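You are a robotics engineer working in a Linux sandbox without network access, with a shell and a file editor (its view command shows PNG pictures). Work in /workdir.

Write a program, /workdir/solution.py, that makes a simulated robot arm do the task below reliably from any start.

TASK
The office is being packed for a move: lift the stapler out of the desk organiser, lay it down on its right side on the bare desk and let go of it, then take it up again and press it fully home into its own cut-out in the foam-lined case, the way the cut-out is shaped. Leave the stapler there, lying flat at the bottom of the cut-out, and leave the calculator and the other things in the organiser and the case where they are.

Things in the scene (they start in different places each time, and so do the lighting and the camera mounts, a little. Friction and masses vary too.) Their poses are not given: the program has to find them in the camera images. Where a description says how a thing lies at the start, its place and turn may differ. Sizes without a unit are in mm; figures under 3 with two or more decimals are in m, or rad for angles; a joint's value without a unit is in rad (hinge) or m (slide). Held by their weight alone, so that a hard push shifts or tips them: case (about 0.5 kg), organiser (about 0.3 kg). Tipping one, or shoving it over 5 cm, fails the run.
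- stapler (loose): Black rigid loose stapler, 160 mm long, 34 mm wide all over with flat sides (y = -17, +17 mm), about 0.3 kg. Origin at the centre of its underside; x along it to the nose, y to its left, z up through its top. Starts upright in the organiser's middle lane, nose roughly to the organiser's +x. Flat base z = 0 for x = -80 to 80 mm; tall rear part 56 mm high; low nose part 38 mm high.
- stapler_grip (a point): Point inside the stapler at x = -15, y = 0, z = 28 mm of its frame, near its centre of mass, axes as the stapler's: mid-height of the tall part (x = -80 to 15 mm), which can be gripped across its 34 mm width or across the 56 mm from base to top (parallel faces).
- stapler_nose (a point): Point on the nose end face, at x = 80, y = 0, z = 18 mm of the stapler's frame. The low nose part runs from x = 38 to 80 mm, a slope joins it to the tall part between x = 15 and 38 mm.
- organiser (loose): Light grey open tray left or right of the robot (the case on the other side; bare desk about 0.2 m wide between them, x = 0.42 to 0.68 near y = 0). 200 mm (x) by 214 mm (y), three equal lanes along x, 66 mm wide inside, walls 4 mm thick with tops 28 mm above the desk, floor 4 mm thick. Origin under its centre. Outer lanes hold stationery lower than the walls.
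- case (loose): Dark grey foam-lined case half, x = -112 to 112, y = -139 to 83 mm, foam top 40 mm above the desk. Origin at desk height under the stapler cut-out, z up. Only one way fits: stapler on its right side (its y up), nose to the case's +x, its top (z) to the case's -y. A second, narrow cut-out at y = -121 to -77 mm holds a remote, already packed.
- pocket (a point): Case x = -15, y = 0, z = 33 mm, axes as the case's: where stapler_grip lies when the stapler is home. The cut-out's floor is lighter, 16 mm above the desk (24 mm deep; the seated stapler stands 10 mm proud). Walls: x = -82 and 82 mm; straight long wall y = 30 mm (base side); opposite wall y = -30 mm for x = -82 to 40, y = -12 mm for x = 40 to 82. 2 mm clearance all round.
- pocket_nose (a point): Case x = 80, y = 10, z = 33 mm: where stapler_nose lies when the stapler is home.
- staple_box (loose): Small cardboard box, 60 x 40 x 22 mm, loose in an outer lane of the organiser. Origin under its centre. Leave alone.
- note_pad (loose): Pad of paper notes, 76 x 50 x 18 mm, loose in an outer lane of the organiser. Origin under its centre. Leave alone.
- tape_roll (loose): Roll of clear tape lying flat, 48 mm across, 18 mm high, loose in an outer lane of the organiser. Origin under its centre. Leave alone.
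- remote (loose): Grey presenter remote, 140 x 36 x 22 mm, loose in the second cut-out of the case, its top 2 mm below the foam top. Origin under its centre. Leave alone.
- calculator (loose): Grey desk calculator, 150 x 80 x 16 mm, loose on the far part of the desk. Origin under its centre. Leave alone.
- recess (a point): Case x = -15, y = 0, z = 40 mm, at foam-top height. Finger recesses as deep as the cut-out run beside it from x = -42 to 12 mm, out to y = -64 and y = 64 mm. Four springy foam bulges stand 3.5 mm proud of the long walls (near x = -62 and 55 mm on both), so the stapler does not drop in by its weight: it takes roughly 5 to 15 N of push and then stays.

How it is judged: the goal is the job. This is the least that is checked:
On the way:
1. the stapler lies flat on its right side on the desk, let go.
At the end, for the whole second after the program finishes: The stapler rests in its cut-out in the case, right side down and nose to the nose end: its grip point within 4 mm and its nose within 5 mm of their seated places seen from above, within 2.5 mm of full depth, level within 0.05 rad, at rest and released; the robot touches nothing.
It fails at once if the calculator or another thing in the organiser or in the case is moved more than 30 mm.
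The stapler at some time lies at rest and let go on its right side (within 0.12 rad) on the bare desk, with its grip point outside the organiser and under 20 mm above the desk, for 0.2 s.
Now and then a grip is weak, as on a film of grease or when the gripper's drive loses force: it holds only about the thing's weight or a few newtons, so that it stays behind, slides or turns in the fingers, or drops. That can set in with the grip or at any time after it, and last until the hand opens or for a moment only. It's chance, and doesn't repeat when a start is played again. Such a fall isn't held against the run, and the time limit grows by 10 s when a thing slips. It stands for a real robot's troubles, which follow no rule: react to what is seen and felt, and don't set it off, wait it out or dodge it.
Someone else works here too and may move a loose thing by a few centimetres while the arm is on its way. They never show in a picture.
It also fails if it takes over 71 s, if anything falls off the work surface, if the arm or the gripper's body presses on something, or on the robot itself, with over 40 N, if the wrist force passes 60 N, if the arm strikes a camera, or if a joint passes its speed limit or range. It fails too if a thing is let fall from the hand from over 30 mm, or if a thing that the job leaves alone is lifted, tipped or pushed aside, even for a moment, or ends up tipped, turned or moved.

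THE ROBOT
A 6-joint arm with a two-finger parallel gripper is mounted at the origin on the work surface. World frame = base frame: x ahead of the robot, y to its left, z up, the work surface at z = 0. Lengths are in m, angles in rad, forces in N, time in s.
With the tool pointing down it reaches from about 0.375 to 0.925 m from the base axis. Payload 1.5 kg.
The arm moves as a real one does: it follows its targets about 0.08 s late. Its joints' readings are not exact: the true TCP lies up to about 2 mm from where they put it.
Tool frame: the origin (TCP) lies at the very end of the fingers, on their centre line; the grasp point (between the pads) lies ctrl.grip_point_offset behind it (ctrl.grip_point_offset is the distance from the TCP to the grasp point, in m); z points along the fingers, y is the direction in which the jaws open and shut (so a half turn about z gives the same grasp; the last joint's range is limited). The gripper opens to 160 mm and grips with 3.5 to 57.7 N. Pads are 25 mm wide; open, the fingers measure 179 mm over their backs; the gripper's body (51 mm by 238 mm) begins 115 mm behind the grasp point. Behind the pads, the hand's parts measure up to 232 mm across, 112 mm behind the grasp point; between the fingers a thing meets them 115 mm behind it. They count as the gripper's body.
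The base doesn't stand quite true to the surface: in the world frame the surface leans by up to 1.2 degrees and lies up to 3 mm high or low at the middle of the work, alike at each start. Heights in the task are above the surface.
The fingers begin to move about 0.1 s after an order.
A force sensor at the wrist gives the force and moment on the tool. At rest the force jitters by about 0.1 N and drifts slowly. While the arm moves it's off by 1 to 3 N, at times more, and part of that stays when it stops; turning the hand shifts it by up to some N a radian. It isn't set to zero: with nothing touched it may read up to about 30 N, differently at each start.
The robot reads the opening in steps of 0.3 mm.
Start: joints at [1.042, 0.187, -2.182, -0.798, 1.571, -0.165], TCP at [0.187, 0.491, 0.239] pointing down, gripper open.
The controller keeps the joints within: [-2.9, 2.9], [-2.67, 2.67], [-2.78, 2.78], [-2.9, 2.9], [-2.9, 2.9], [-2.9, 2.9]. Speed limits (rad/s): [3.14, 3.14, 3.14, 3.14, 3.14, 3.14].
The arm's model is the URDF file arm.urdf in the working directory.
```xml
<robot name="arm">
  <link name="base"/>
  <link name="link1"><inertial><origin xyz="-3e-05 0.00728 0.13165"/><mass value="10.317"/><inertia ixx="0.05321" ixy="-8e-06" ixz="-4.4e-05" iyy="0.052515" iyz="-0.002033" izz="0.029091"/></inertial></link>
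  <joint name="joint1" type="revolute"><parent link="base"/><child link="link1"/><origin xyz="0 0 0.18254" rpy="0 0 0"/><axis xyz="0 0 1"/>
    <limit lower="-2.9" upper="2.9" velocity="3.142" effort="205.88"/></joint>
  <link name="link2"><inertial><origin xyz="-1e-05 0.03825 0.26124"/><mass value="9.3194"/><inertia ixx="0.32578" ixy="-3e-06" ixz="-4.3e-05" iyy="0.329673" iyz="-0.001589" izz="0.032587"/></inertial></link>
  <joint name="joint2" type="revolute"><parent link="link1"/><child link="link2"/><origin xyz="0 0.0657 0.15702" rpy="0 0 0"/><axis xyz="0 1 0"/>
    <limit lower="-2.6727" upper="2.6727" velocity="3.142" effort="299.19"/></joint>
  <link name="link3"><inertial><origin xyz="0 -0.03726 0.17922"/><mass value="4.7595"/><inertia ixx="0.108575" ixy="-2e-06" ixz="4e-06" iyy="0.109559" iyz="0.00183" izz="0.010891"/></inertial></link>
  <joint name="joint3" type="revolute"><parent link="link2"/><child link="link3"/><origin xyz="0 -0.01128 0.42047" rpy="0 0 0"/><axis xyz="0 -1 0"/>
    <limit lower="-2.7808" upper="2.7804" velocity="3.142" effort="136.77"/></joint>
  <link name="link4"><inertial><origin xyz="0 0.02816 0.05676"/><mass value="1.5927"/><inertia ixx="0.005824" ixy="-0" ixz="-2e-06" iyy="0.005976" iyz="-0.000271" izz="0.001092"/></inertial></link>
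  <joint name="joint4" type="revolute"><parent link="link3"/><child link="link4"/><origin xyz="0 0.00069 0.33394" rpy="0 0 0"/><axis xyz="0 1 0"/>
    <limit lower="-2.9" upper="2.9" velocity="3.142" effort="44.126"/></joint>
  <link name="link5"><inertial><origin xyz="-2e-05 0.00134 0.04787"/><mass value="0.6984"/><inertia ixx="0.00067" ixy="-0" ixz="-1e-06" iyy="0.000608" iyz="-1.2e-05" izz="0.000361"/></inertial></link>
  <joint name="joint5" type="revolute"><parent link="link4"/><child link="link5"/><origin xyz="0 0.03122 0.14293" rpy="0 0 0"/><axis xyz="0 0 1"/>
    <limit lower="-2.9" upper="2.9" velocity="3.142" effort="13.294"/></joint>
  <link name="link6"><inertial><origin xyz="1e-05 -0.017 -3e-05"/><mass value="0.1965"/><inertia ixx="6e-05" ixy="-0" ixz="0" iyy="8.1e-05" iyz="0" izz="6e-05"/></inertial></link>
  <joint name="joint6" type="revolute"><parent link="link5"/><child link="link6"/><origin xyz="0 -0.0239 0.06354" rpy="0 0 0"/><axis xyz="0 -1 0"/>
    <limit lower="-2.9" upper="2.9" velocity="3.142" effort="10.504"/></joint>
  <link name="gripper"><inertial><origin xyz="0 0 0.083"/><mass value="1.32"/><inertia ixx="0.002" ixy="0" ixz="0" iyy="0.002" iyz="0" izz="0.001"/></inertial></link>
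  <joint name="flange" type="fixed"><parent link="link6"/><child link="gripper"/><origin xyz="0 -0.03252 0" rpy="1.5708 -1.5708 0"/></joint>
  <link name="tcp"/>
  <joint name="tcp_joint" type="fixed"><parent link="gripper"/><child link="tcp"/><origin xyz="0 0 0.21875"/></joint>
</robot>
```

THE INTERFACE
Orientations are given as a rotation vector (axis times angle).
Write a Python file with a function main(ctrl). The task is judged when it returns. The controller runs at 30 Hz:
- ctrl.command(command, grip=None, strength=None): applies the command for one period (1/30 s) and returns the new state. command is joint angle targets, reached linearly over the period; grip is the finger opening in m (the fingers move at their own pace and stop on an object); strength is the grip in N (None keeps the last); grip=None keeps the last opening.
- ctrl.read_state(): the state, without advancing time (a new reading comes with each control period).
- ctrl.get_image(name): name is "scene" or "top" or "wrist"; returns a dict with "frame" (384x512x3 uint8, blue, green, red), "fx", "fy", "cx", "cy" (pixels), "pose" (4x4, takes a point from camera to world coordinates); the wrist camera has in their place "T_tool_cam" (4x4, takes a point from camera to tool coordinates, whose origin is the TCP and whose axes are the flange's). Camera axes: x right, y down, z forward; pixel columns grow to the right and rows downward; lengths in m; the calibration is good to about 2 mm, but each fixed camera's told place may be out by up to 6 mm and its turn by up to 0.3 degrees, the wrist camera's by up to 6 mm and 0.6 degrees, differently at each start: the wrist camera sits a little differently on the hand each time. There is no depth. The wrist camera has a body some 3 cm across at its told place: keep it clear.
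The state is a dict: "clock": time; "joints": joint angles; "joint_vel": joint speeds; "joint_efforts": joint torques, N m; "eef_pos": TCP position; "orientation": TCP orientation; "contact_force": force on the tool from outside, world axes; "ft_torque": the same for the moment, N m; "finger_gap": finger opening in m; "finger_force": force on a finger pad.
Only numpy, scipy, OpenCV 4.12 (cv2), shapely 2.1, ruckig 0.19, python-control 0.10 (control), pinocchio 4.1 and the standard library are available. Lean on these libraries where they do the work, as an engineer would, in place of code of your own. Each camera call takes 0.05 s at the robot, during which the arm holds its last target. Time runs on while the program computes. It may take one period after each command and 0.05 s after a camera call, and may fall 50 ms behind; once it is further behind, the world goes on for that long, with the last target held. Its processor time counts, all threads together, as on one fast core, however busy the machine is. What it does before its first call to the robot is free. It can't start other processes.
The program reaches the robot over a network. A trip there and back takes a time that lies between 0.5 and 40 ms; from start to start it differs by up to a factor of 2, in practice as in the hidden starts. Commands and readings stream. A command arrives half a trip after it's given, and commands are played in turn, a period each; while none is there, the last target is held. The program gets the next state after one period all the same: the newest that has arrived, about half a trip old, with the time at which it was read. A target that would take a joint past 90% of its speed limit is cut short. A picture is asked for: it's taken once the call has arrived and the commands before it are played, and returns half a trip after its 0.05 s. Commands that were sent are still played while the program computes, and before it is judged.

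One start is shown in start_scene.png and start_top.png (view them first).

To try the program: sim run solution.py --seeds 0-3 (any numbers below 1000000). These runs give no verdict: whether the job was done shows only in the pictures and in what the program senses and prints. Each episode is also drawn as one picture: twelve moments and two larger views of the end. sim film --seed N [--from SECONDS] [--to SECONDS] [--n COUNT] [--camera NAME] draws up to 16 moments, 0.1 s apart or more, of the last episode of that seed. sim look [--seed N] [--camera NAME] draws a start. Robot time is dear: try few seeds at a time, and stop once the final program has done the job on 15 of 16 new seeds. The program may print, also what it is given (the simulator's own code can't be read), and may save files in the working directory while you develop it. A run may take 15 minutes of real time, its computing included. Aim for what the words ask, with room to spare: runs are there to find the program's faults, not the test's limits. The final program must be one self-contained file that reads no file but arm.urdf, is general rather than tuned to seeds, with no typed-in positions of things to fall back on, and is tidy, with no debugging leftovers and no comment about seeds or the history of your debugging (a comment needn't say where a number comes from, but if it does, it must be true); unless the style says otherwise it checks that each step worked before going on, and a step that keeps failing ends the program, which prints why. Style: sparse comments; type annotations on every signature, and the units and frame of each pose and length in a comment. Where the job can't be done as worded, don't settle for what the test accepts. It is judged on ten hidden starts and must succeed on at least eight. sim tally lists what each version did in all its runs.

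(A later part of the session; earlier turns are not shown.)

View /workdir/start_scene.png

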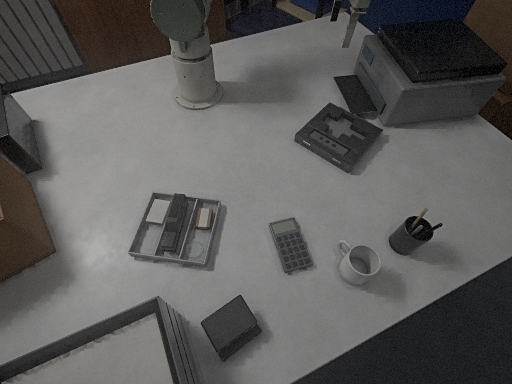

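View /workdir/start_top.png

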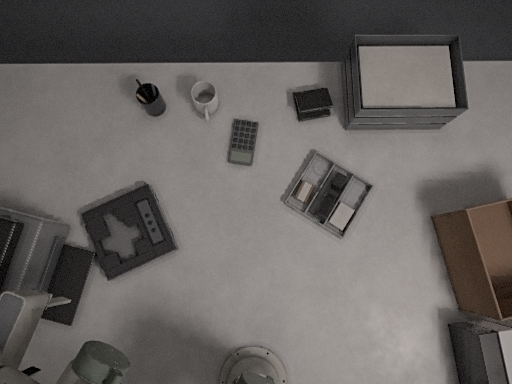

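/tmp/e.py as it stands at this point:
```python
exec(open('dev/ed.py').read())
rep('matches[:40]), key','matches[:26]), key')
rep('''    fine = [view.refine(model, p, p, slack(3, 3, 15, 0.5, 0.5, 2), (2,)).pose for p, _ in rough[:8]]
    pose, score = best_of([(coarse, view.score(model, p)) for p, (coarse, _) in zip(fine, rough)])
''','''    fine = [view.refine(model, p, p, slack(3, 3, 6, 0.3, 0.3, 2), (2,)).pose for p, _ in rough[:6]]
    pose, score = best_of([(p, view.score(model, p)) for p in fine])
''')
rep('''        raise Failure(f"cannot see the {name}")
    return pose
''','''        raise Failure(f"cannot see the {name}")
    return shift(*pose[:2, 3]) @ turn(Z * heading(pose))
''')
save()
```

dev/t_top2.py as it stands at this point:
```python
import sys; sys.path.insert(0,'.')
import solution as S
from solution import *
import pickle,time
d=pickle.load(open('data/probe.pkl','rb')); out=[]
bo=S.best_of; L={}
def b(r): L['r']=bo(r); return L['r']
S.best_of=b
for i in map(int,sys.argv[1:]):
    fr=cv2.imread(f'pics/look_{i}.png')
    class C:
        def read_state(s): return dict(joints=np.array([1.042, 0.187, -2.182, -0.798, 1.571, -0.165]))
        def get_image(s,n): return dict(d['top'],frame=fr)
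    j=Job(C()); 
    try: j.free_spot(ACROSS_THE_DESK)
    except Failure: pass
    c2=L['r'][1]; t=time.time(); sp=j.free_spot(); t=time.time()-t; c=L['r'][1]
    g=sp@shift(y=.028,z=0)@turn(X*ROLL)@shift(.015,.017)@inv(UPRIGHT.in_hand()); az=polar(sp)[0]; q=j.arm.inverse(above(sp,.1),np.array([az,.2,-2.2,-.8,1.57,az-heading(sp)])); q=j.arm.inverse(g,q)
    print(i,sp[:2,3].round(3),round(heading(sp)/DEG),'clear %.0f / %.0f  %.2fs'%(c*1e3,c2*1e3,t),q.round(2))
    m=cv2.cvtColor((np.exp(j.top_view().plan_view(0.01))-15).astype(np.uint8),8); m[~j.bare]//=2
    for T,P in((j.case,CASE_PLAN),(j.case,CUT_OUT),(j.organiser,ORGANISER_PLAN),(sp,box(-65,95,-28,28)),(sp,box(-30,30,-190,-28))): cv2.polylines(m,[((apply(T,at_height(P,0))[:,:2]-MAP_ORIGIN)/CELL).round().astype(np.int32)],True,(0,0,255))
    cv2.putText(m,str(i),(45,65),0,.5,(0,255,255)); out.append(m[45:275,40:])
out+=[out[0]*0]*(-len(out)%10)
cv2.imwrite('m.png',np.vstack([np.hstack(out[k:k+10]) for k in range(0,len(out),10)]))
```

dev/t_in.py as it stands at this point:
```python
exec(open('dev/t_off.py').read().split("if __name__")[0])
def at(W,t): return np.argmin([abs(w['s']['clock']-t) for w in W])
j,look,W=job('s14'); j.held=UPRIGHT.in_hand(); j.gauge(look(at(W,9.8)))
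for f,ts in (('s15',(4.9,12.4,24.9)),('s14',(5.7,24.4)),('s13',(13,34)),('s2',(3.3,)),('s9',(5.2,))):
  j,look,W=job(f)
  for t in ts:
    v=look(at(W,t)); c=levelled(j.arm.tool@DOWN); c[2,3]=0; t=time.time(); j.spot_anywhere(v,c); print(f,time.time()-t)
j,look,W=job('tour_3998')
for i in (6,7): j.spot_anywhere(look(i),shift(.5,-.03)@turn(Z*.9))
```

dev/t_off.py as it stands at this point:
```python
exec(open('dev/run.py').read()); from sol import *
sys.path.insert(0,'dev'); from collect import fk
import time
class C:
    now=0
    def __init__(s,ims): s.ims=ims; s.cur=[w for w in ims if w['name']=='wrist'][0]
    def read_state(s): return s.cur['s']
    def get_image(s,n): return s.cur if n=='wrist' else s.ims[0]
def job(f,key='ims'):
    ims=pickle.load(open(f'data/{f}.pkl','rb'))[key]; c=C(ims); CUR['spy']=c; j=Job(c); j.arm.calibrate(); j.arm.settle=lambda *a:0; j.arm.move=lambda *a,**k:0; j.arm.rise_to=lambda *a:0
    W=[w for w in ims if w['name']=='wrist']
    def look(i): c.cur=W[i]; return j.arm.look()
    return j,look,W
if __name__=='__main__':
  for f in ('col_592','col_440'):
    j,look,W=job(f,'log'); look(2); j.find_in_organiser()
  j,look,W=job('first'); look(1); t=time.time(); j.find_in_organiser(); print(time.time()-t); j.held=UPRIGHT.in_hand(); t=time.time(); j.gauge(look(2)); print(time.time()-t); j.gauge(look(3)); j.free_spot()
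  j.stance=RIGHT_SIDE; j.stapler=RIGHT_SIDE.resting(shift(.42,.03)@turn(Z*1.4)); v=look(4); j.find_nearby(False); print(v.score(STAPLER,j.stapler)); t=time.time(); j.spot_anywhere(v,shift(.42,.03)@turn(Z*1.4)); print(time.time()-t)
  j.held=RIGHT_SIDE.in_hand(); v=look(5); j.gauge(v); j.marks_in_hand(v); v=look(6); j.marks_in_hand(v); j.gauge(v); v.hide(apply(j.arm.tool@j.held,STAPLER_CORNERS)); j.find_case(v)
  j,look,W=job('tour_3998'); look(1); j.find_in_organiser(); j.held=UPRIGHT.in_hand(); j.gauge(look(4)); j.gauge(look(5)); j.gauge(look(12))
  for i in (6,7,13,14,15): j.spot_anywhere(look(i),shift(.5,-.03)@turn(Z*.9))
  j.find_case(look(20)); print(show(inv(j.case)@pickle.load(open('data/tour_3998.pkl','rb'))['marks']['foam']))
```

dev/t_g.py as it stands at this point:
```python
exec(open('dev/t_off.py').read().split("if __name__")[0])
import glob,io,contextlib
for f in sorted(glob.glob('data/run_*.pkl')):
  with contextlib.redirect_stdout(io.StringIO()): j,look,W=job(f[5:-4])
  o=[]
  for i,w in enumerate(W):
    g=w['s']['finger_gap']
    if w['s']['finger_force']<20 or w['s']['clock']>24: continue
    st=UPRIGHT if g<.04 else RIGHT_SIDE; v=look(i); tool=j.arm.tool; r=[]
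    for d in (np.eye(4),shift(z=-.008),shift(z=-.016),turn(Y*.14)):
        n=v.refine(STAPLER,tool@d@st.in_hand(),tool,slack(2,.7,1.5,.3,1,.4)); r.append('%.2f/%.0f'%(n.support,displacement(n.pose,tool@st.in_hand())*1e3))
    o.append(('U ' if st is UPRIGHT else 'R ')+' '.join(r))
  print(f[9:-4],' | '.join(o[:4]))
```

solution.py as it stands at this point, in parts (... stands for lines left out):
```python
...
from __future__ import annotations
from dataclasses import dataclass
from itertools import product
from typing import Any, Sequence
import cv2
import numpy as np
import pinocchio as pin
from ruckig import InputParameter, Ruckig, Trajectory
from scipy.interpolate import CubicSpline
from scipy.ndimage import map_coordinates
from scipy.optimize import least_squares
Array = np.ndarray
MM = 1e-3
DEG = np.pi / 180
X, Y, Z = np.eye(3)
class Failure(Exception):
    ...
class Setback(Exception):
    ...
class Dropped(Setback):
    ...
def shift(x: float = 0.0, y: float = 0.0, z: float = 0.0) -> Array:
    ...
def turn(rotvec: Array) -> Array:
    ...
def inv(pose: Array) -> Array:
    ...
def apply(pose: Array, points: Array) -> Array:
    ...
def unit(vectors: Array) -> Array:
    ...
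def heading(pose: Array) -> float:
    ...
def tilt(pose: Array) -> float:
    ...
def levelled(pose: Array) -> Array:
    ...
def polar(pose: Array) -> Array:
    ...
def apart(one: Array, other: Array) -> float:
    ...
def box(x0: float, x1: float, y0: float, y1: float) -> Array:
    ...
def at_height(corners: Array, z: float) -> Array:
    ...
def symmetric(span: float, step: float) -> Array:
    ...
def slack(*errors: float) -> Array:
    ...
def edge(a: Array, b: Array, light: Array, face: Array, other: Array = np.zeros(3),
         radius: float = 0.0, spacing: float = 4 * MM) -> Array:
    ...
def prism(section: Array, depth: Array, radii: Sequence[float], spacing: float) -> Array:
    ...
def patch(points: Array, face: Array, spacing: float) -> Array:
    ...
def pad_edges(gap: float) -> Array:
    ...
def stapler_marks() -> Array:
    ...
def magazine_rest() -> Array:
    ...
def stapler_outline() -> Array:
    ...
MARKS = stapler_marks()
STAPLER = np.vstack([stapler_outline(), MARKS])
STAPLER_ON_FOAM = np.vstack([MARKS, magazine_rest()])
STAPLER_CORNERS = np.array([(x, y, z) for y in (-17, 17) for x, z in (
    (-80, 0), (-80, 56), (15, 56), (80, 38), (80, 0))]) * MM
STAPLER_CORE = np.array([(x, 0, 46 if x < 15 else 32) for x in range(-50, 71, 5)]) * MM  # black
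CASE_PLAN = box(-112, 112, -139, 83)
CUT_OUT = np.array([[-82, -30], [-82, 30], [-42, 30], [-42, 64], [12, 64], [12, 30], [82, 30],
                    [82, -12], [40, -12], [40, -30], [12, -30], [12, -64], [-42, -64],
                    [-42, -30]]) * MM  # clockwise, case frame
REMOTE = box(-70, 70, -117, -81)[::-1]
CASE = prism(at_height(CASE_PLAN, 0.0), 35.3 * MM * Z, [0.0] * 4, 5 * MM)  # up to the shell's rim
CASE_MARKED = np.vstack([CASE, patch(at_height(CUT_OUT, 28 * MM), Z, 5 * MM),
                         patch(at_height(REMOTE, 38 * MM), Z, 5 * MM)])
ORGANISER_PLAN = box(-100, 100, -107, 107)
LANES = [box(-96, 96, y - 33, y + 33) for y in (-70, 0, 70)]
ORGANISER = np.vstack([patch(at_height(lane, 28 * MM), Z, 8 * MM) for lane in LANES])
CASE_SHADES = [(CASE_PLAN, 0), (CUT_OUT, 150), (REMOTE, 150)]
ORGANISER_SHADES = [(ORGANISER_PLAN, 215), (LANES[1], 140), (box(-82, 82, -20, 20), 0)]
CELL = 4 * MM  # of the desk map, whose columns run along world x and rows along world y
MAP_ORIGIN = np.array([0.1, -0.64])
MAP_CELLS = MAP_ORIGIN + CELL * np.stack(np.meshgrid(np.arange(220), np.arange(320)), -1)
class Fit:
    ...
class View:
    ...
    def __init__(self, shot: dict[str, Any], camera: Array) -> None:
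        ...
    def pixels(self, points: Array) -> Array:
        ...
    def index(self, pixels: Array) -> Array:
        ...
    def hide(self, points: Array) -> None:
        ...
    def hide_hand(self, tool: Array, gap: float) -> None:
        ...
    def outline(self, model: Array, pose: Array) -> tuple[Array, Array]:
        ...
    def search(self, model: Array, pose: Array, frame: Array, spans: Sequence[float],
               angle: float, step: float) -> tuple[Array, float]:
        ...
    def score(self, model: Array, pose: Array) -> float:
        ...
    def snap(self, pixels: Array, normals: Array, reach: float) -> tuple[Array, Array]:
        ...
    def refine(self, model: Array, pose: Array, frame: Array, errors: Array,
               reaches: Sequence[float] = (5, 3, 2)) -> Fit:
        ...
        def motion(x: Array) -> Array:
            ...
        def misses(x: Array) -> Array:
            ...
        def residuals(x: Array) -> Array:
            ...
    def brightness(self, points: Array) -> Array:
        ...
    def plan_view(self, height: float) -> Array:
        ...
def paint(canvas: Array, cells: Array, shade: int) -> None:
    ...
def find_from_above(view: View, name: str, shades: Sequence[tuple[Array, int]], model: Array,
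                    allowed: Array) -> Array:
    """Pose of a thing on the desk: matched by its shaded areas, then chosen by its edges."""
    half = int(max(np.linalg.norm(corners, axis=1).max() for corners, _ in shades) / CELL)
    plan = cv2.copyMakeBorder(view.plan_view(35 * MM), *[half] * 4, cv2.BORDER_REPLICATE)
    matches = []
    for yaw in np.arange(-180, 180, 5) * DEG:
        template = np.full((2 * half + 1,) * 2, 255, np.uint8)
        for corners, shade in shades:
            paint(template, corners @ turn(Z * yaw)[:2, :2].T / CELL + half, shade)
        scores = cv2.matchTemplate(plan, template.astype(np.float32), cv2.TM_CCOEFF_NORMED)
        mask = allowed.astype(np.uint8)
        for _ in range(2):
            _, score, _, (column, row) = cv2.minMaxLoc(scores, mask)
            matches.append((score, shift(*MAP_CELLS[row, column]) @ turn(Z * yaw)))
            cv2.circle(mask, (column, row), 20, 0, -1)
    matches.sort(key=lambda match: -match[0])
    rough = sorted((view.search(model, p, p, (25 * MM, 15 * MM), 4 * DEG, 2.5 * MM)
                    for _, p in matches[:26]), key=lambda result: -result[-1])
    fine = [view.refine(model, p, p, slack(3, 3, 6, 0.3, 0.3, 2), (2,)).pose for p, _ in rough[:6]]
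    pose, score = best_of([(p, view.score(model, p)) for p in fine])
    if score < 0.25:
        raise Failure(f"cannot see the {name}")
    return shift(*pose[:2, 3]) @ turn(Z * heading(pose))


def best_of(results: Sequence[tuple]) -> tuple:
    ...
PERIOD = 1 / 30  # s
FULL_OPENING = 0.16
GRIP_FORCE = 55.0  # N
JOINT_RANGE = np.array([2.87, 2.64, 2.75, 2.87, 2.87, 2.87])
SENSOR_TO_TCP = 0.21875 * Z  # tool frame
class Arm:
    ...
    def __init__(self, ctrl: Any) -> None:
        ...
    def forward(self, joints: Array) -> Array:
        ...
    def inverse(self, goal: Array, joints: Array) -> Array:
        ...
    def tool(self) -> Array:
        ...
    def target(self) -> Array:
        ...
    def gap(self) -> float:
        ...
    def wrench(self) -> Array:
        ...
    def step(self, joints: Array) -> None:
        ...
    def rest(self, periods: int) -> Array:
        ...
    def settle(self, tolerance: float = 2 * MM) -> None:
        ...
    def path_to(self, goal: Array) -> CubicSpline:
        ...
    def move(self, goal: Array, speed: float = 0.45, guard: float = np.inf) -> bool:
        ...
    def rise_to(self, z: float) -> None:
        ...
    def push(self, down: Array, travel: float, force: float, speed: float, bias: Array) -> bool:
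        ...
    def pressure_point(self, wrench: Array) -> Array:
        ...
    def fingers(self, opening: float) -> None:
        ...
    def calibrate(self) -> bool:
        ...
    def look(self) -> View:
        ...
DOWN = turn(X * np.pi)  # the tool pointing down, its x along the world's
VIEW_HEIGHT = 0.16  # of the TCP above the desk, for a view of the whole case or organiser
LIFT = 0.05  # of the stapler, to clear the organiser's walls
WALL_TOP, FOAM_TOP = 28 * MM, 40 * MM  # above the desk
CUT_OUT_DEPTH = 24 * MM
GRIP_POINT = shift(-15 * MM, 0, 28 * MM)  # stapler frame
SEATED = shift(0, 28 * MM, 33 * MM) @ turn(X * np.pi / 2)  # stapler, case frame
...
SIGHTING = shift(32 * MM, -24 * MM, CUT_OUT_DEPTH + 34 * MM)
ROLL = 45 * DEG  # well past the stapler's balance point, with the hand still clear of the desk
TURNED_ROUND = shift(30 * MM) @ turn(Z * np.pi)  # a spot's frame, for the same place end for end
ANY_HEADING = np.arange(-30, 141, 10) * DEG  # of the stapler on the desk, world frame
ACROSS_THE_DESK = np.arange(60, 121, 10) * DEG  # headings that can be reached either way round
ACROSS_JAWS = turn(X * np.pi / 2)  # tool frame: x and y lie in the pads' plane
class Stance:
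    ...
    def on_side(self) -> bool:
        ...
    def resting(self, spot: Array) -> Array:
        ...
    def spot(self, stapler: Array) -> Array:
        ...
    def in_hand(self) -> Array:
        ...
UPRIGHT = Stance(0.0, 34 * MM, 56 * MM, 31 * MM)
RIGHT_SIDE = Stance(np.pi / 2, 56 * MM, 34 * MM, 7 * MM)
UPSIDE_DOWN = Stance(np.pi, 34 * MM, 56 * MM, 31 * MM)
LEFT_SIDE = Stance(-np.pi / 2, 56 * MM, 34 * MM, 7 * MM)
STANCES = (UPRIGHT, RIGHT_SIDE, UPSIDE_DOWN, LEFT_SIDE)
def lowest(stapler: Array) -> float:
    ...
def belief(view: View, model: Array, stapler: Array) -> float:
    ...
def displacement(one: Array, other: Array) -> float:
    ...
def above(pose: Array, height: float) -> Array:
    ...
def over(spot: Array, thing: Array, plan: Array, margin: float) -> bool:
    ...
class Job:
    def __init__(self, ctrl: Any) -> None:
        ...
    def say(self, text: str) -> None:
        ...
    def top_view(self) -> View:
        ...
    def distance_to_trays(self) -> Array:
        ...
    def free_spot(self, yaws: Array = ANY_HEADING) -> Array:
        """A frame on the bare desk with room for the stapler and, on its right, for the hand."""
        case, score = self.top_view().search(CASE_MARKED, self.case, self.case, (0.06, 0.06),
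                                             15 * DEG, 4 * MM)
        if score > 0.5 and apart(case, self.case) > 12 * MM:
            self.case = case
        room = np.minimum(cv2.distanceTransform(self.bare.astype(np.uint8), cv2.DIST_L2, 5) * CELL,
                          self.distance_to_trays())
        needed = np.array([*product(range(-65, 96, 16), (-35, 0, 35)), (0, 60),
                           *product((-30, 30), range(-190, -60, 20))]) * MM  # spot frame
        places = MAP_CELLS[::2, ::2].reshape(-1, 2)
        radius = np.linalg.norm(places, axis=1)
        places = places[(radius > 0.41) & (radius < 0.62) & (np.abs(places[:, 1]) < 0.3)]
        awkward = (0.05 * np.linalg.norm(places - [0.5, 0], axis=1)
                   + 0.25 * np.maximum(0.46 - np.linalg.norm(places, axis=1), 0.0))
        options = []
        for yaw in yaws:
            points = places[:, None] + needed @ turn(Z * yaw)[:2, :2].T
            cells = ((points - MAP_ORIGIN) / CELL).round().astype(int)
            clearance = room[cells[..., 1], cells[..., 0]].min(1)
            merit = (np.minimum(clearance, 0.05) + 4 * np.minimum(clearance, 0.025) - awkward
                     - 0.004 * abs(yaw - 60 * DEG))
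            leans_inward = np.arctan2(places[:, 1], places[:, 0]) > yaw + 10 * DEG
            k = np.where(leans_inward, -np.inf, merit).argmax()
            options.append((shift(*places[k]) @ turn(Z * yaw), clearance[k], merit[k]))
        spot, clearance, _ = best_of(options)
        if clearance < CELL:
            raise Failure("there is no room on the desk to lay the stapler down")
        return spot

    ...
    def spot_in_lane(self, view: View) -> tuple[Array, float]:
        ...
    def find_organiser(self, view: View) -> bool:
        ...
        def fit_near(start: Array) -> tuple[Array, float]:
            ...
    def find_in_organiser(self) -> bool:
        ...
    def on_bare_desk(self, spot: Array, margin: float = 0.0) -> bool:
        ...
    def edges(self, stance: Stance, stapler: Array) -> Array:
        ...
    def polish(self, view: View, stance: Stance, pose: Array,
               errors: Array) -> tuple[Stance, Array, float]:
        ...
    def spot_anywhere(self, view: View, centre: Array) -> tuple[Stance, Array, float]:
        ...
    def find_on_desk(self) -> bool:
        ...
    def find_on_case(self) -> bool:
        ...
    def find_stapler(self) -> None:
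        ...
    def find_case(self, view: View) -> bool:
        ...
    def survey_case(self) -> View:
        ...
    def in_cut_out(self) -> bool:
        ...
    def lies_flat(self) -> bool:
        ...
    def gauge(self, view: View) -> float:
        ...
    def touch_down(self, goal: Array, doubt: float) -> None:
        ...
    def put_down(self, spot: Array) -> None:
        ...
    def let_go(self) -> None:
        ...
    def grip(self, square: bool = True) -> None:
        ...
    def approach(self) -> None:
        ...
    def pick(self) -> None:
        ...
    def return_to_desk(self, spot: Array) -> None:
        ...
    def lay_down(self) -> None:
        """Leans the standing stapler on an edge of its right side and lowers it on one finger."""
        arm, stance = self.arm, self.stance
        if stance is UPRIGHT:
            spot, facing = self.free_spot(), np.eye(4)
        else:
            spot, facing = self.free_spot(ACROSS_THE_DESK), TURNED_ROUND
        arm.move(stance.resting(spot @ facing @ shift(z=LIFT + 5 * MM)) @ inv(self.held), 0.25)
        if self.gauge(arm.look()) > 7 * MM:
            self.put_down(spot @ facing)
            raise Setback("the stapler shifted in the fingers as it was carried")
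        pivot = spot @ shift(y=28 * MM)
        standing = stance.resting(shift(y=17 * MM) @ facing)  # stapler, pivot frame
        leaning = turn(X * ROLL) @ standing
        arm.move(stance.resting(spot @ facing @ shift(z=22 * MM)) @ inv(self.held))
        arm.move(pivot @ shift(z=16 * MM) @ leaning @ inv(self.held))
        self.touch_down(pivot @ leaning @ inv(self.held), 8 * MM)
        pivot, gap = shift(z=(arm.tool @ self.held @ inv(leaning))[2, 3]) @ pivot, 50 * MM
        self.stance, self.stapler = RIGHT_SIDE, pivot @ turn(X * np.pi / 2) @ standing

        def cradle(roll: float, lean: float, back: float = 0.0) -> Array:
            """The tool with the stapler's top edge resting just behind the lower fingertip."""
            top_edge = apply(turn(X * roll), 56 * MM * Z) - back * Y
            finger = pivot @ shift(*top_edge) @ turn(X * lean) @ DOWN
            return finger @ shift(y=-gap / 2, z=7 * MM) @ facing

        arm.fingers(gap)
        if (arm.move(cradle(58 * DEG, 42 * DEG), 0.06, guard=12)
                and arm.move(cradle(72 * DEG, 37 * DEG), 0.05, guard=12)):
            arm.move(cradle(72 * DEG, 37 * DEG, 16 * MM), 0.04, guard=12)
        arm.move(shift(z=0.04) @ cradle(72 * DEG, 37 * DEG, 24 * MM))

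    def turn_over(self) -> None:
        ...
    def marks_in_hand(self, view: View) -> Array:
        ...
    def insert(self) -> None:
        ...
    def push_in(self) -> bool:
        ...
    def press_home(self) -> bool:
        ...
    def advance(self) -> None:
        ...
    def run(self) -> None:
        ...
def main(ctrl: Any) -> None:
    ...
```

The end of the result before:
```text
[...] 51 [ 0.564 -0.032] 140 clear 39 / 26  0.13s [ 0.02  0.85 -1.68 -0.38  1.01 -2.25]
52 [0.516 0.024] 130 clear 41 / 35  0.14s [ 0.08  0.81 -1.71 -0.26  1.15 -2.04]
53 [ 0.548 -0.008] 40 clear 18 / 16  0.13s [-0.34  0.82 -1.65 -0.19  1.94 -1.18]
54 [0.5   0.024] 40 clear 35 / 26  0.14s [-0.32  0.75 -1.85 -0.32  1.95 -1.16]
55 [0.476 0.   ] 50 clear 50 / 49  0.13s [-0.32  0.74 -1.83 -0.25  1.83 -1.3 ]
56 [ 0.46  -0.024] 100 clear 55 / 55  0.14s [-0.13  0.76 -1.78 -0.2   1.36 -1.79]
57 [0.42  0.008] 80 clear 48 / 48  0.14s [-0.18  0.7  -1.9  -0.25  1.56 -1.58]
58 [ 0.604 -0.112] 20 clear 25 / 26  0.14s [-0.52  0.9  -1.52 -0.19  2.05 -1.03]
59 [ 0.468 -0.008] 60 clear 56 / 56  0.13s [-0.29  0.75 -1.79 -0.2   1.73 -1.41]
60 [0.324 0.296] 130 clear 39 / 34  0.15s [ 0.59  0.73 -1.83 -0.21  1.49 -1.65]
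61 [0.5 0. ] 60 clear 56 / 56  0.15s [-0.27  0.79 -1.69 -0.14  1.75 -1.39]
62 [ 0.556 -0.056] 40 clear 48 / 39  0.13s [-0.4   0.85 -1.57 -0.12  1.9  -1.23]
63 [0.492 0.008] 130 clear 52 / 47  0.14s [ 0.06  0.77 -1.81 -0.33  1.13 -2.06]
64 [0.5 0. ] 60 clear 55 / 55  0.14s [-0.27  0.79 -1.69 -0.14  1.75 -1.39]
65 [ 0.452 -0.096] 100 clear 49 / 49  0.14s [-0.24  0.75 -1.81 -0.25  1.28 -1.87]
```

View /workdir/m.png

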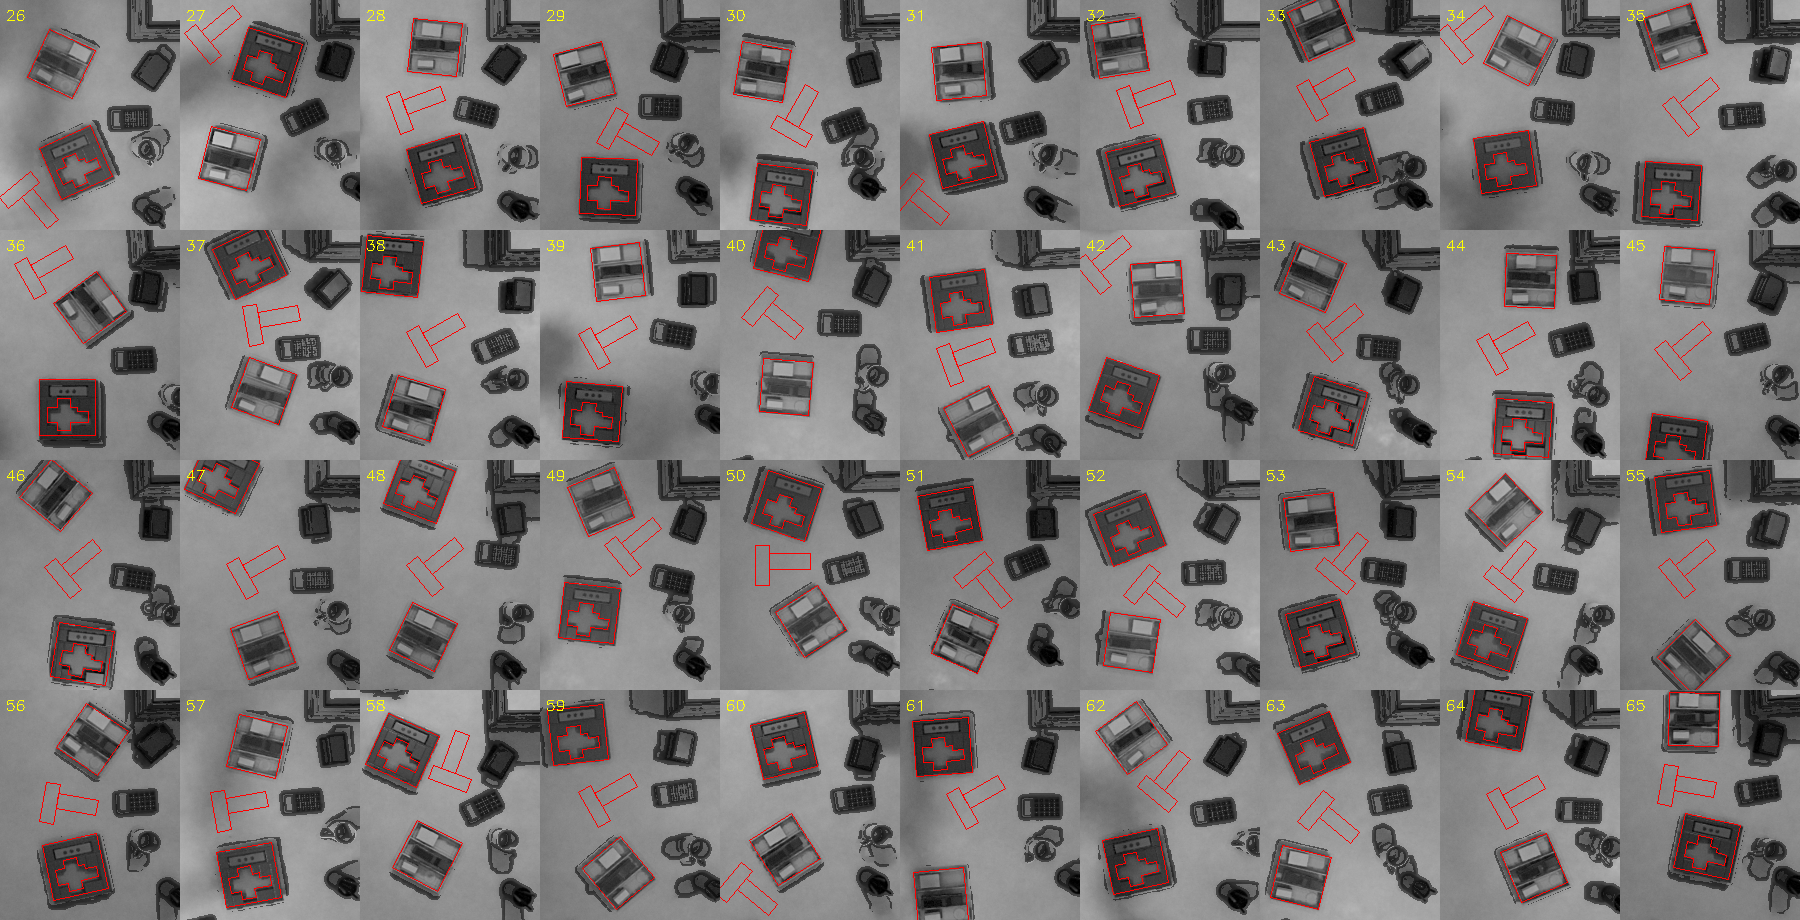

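```bash
cd /workdir && cat > /tmp/e.py <<'EOF'
exec(open('dev/ed.py').read())
between('        room = np.minimum(cv2.distanceTransform','        spot, clearance, _ = best_of(options)','''        clutter = cv2.distanceTransform(self.bare.astype(np.uint8), cv2.DIST_L2, 5) * CELL
        room = np.minimum(clutter, self.distance_to_trays())
        # Spot frame: what the stapler and the leaning hand cover, and what the hand overhangs.
        covered = np.array([*product(range(-65, 96, 16), (-35, 0, 35)), (0, 60),
                            *product((-30, 30), range(-190, -60, 20))]) * MM
        overhung = np.array([*product((-30, 0, 30), (-215, -240))]) * MM
        places = MAP_CELLS[::2, ::2].reshape(-1, 2)
        radius = np.linalg.norm(places, axis=1)
        places = places[(radius > 0.41) & (radius < 0.62) & (np.abs(places[:, 1]) < 0.3)]
        awkward = (0.05 * np.linalg.norm(places - [0.5, 0], axis=1)
                   + 0.25 * np.maximum(0.46 - np.linalg.norm(places, axis=1), 0.0))

        def least(distances: Array, points: Array, yaw: float) -> Array:
            cells = (places[:, None] + points @ turn(Z * yaw)[:2, :2].T - MAP_ORIGIN) / CELL
            return distances[tuple(cells.round().astype(int).T[::-1])].min(0)

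        options = []
        for yaw in yaws:
            clearance = least(room, covered, yaw)
            merit = (np.minimum(clearance, 0.05) + 4 * np.minimum(clearance, 0.025)
                     + np.minimum(least(clutter, overhung, yaw), 0.012)
                     - awkward - 0.004 * abs(yaw - 60 * DEG))
            leans_inward = np.arctan2(places[:, 1], places[:, 0]) > yaw + 10 * DEG
            k = np.where(leans_inward, -np.inf, merit).argmax()
            options.append((shift(*places[k]) @ turn(Z * yaw), clearance[k], merit[k]))
''')
rep('    if score < 0.25:\n        raise Failure(f"cannot see','    if score < 0.2:\n        raise Failure(f"cannot see')
rep('shift(z=LIFT + 5 * MM))','shift(z=LIFT + 15 * MM))')
save()
EOF
python3 /tmp/e.py; python3 dev/t_top2.py $(seq 26 65) | cut -c1-50
cat > dev/t_case.py <<'EOF'
src=open('dev/t_off.py').read().split("if __name__")[0]; exec(src)
import glob,io,contextlib
rng=np.random.default_rng(0)
for f in sorted(glob.glob('data/run_*.pkl')):
  line=f[9:-4]
  with contextlib.redirect_stdout(io.StringIO()):
    j,look,W=job(f[5:-4]); g=j.case
    tgt=above(j.case@shift(y=-.02),.16)
    ks=[k for k,w in enumerate(W) if np.linalg.norm(np.array(w['s']['eef_pos'])-tgt[:3,3])<.012]
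    v=look(ks[0]); r=j.find_case(v); T=j.case; line+=' %s d=%.0f'%(r,apart(T,g)*1e3)
    def trial(v,base,T):
        ok=[]
        for k in range(7):
            a=rng.uniform(0,6.3); m=rng.uniform(.003,.045); j.case=shift(m*np.cos(a),m*np.sin(a))@base@turn(Z*rng.uniform(-.2,.2)*m/.045); j.find_case(v); r=j.find_case(v); ok.append('%.1f%s'%(apart(j.case,T)*1e3,'' if r else '!'))
        return ' '.join(ok)
    line+=' | '+trial(v,g,T); j.surveyed=True; j.held=RIGHT_SIDE.in_hand()
    tgt=levelled(T)@SIGHTING@SEATED@inv(j.held)
    ks=[k for k,w in enumerate(W) if np.linalg.norm(np.array(w['s']['eef_pos'])-tgt[:3,3])<.009 and .05<w['s']['finger_gap']<.06]
    if ks:
        v=look(ks[0]); v.hide(apply(j.arm.tool@j.held,STAPLER_CORNERS)); j.case=T; r=j.find_case(v); T2=j.case; line+=' || %s %.1f | '%(r,apart(T,T2)*1e3)+trial(v,T,T2)
  print(line)
EOF
python3 dev/t_case.py
```

```text
26 [0.348 0.288] 140 clear 51 / 49  0.16s [ 0.6   
27 [ 0.34  -0.296] 50 clear 49 / 54  0.16s [-0.85 
28 [ 0.404 -0.072] 120 clear 48 / 48  0.15s [-0.13
29 [0.524 0.04 ] 120 clear 25 / 25  0.14s [ 0.06  
30 [0.532 0.056] 30 clear 39 / 28  0.15s [-0.29  0
31 [0.292 0.296] 130 clear 50 / 32  0.15s [ 0.62  
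32 [ 0.452 -0.048] 70 clear 46 / 46  0.15s [-0.31 
33 [ 0.46  -0.072] 60 clear 51 / 51  0.13s [-0.39 
34 [ 0.308 -0.296] 50 clear 50 / 43  0.13s [-0.89 
35 [ 0.492 -0.008] 50 clear 54 / 52  0.14s [-0.33 
36 [ 0.372 -0.28 ] 60 clear 53 / 53  0.16s [-0.75 
37 [ 0.548 -0.096] 80 clear 39 / 39  0.16s [-0.29 
38 [ 0.5   -0.008] 60 clear 56 / 56  0.16s [-0.28 
39 [0.468 0.   ] 60 clear 51 / 51  0.16s [-0.28  0
40 [ 0.428 -0.168] 130 clear 53 / 50  0.16s [-0.25
41 [0.444 0.08 ] 70 clear 52 / 52  0.15s [-0.11  0
42 [ 0.3   -0.296] 50 clear 49 / 33  0.15s [-0.9  
43 [ 0.508 -0.024] 50 clear 43 / 40  0.15s [-0.34 
44 [0.46  0.024] 60 clear 52 / 52  0.16s [-0.25  0
45 [0.46  0.048] 50 clear 53 / 50  0.15s [-0.25  0
46 [0.5 0. ] 50 clear 65 / 54  0.16s [-0.31  0.77 
47 [0.5 0. ] 60 clear 52 / 52  0.15s [-0.27  0.79 
48 [ 0.508 -0.008] 50 clear 50 / 50  0.16s [-0.32 
49 [ 0.572 -0.088] 50 clear 34 / 25  0.17s [-0.4  
50 [ 0.42  -0.056] 90 clear 48 / 48  0.17s [-0.24 
51 [ 0.564 -0.032] 140 clear 39 / 26  0.16s [ 0.02
52 [0.532 0.008] 140 clear 37 / 29  0.15s [ 0.09  
53 [ 0.548 -0.008] 40 clear 18 / 18  0.16s [-0.34 
54 [0.5   0.024] 40 clear 35 / 26  0.15s [-0.32  0
55 [0.476 0.   ] 50 clear 50 / 49  0.15s [-0.32  0
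56 [ 0.46  -0.032] 110 clear 56 / 56  0.15s [-0.09
57 [ 0.412 -0.04 ] 110 clear 56 / 56  0.15s [-0.11
58 [ 0.604 -0.112] 20 clear 25 / 26  0.15s [-0.52 
59 [ 0.468 -0.008] 60 clear 56 / 56  0.16s [-0.29 
60 [0.324 0.296] 130 clear 39 / 34  0.16s [ 0.59  
61 [0.5 0. ] 60 clear 56 / 56  0.15s [-0.27  0.79 
62 [ 0.556 -0.056] 40 clear 48 / 37  0.16s [-0.4  
63 [0.492 0.008] 130 clear 52 / 42  0.16s [ 0.06  
64 [0.5 0. ] 60 clear 55 / 55  0.15s [-0.27  0.79 
65 [ 0.452 -0.096] 100 clear 49 / 49  0.16s [-0.24
Traceback (most recent call last):
  File "/workdir/dev/t_case.py", line 10, in <module>
    v=look(ks[0]); r=j.find_case(v); T=j.case; line+=' %s d=%.0f'%(r,apart(T,g)*1e3)
           ~~^^^
IndexError: list index out of range
```

```bash
cd /workdir && sed -i 's/^    v=look(ks\[0\]); r=j.find_case(v); T=j.case; line/    if not ks: continue\n&/' dev/t_case.py && python3 dev/t_case.py
```

```text
4595 True d=6 | 0.0 0.0 0.0 0.0 0.0 0.0 0.0 || True 0.6 | 0.0 0.0 0.0 0.0 0.0 0.0 0.0
50 True d=6 | 0.0 0.0 0.0 0.0 0.0 0.0 0.0 || True 0.4 | 0.0 0.0 0.0 0.0 0.0 0.0 0.0
6391 True d=2 | 0.0 0.0 0.0 0.0 0.0 0.0 0.0 || True 0.6 | 0.0 0.0 0.0 0.0 0.0 0.0 0.0
6462 True d=6 | 0.0 0.0 0.0 0.0 0.0 0.0 0.0 || True 0.2 | 0.0 0.0 0.0 0.0 0.0 0.0 0.0
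6716 True d=10 | 0.0 0.0 0.0 0.0 0.0 0.0 0.0
6967 True d=4 | 0.0 0.0 0.0 0.0 0.0 0.0 0.0
7419 True d=1 | 0.0 0.0 0.0 0.0 0.0 0.0 0.0 || True 0.1 | 0.0 0.0 0.0 0.0 0.0 0.0 0.0
774 True d=7 | 0.0 0.0 0.0 0.0 0.0 0.0 0.0
7957 True d=3 | 0.0 0.0 0.0 0.0 0.0 0.0 0.0 || True 0.4 | 0.0 0.0 0.0 0.0 0.0 0.0 0.0
8147 True d=9 | 0.0 0.0 0.0 0.0 0.0 0.0 0.0 || True 0.0 | 0.0 0.0 0.0 0.0 0.0 0.0 0.0
8703 True d=10 | 0.0 0.0 0.0 0.0 0.0 0.0 0.0
9920 True d=6 | 0.0 0.0 0.0 0.0 0.0 0.0 0.0 || True 0.9 | 0.0 0.0 0.0 0.0 0.0 0.0 0.0
```

```bash
cd /workdir && sim run solution.py --seeds 100,103 || sim run solution.py --seeds 100
```

```text
seed 100: ran (44.42 s, 2.62 s of it while the program computed)
  peaks (forces smoothed over 0.04 s; joint_speed as a share of its limit): {'wrist_N': 29.47, 'joint_speed': 0.51}
  printed:
     25.7 s: took the stapler up from its right side on the desk
     41.7 s: pressed: the ends stand [-0.2 -0.4] mm above home
     42.9 s: the stapler is home
seed 103: ran (64.93 s, 2.77 s of it while the program computed)
  peaks (forces smoothed over 0.04 s; joint_speed as a share of its limit): {'wrist_N': 30.27, 'joint_speed': 0.44}
  printed:
     26.9 s: took the stapler up from its right side on the desk
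     32.1 s: the stapler caught on the edge of the cut-out
     38.6 s: the stapler shifted in the fingers on the way to the case
     45.1 s: took the stapler up from its right side on the desk
     62.2 s: pressed: the ends stand [ 0.1 -0.5] mm above home
     63.5 s: the stapler is home
seed 100 drawn, picture: /workdir/pics/film_32_100.png
seed 103 drawn, picture: /workdir/pics/film_32_103.png
2 run
```

View /workdir/pics/film_32_103.png

```bash
cd /workdir && sim film --seed 103 --from 26 --to 35 --n 16 --camera wrist
```

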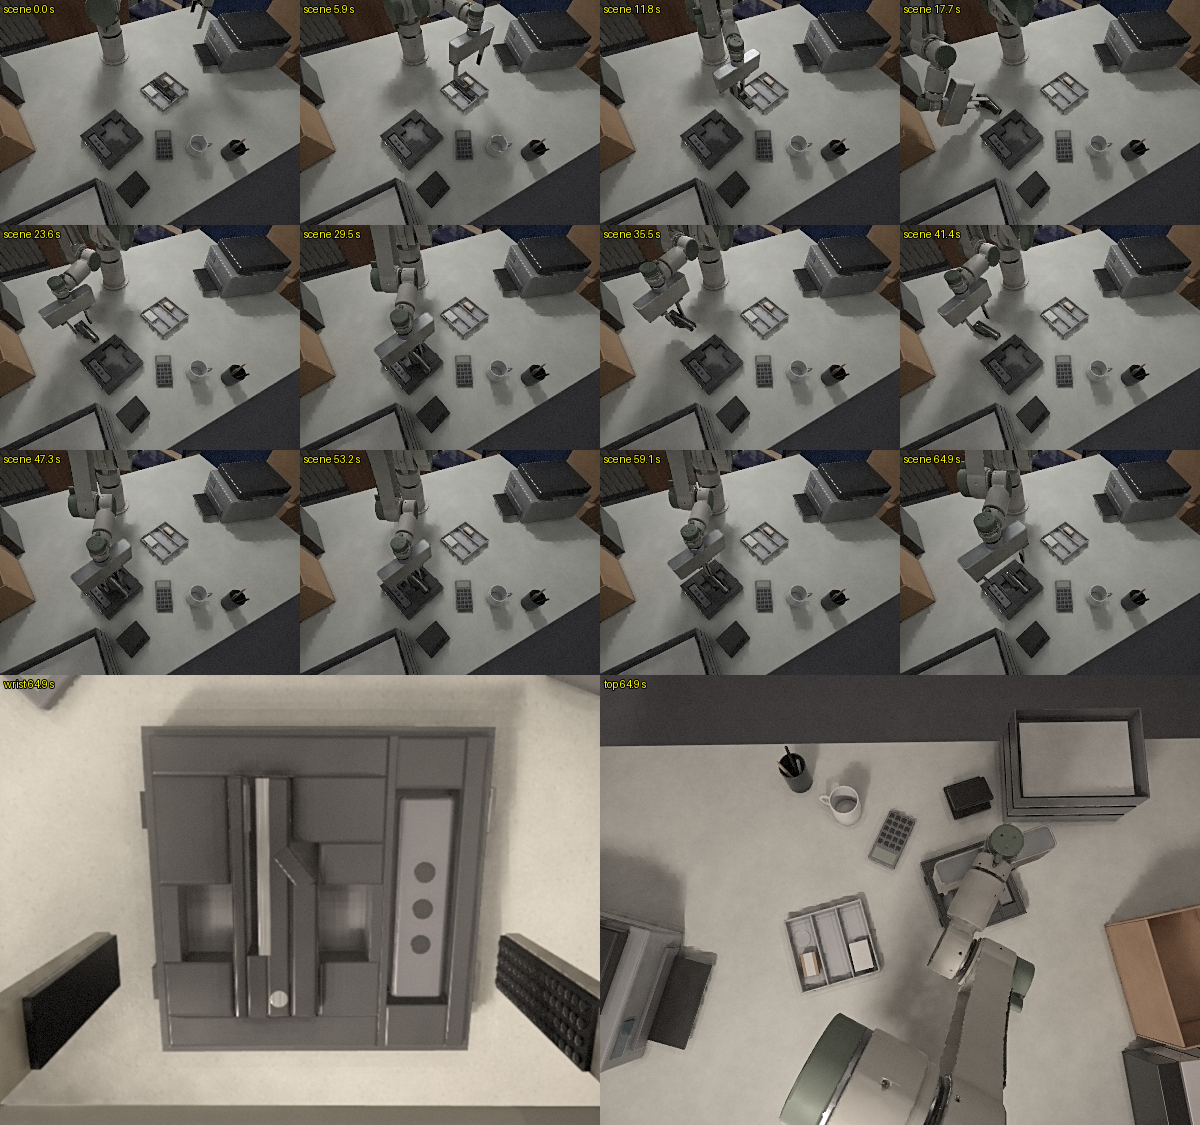

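```text
picture: /workdir/pics/part_5_103.png
```

View /workdir/pics/part_5_103.png

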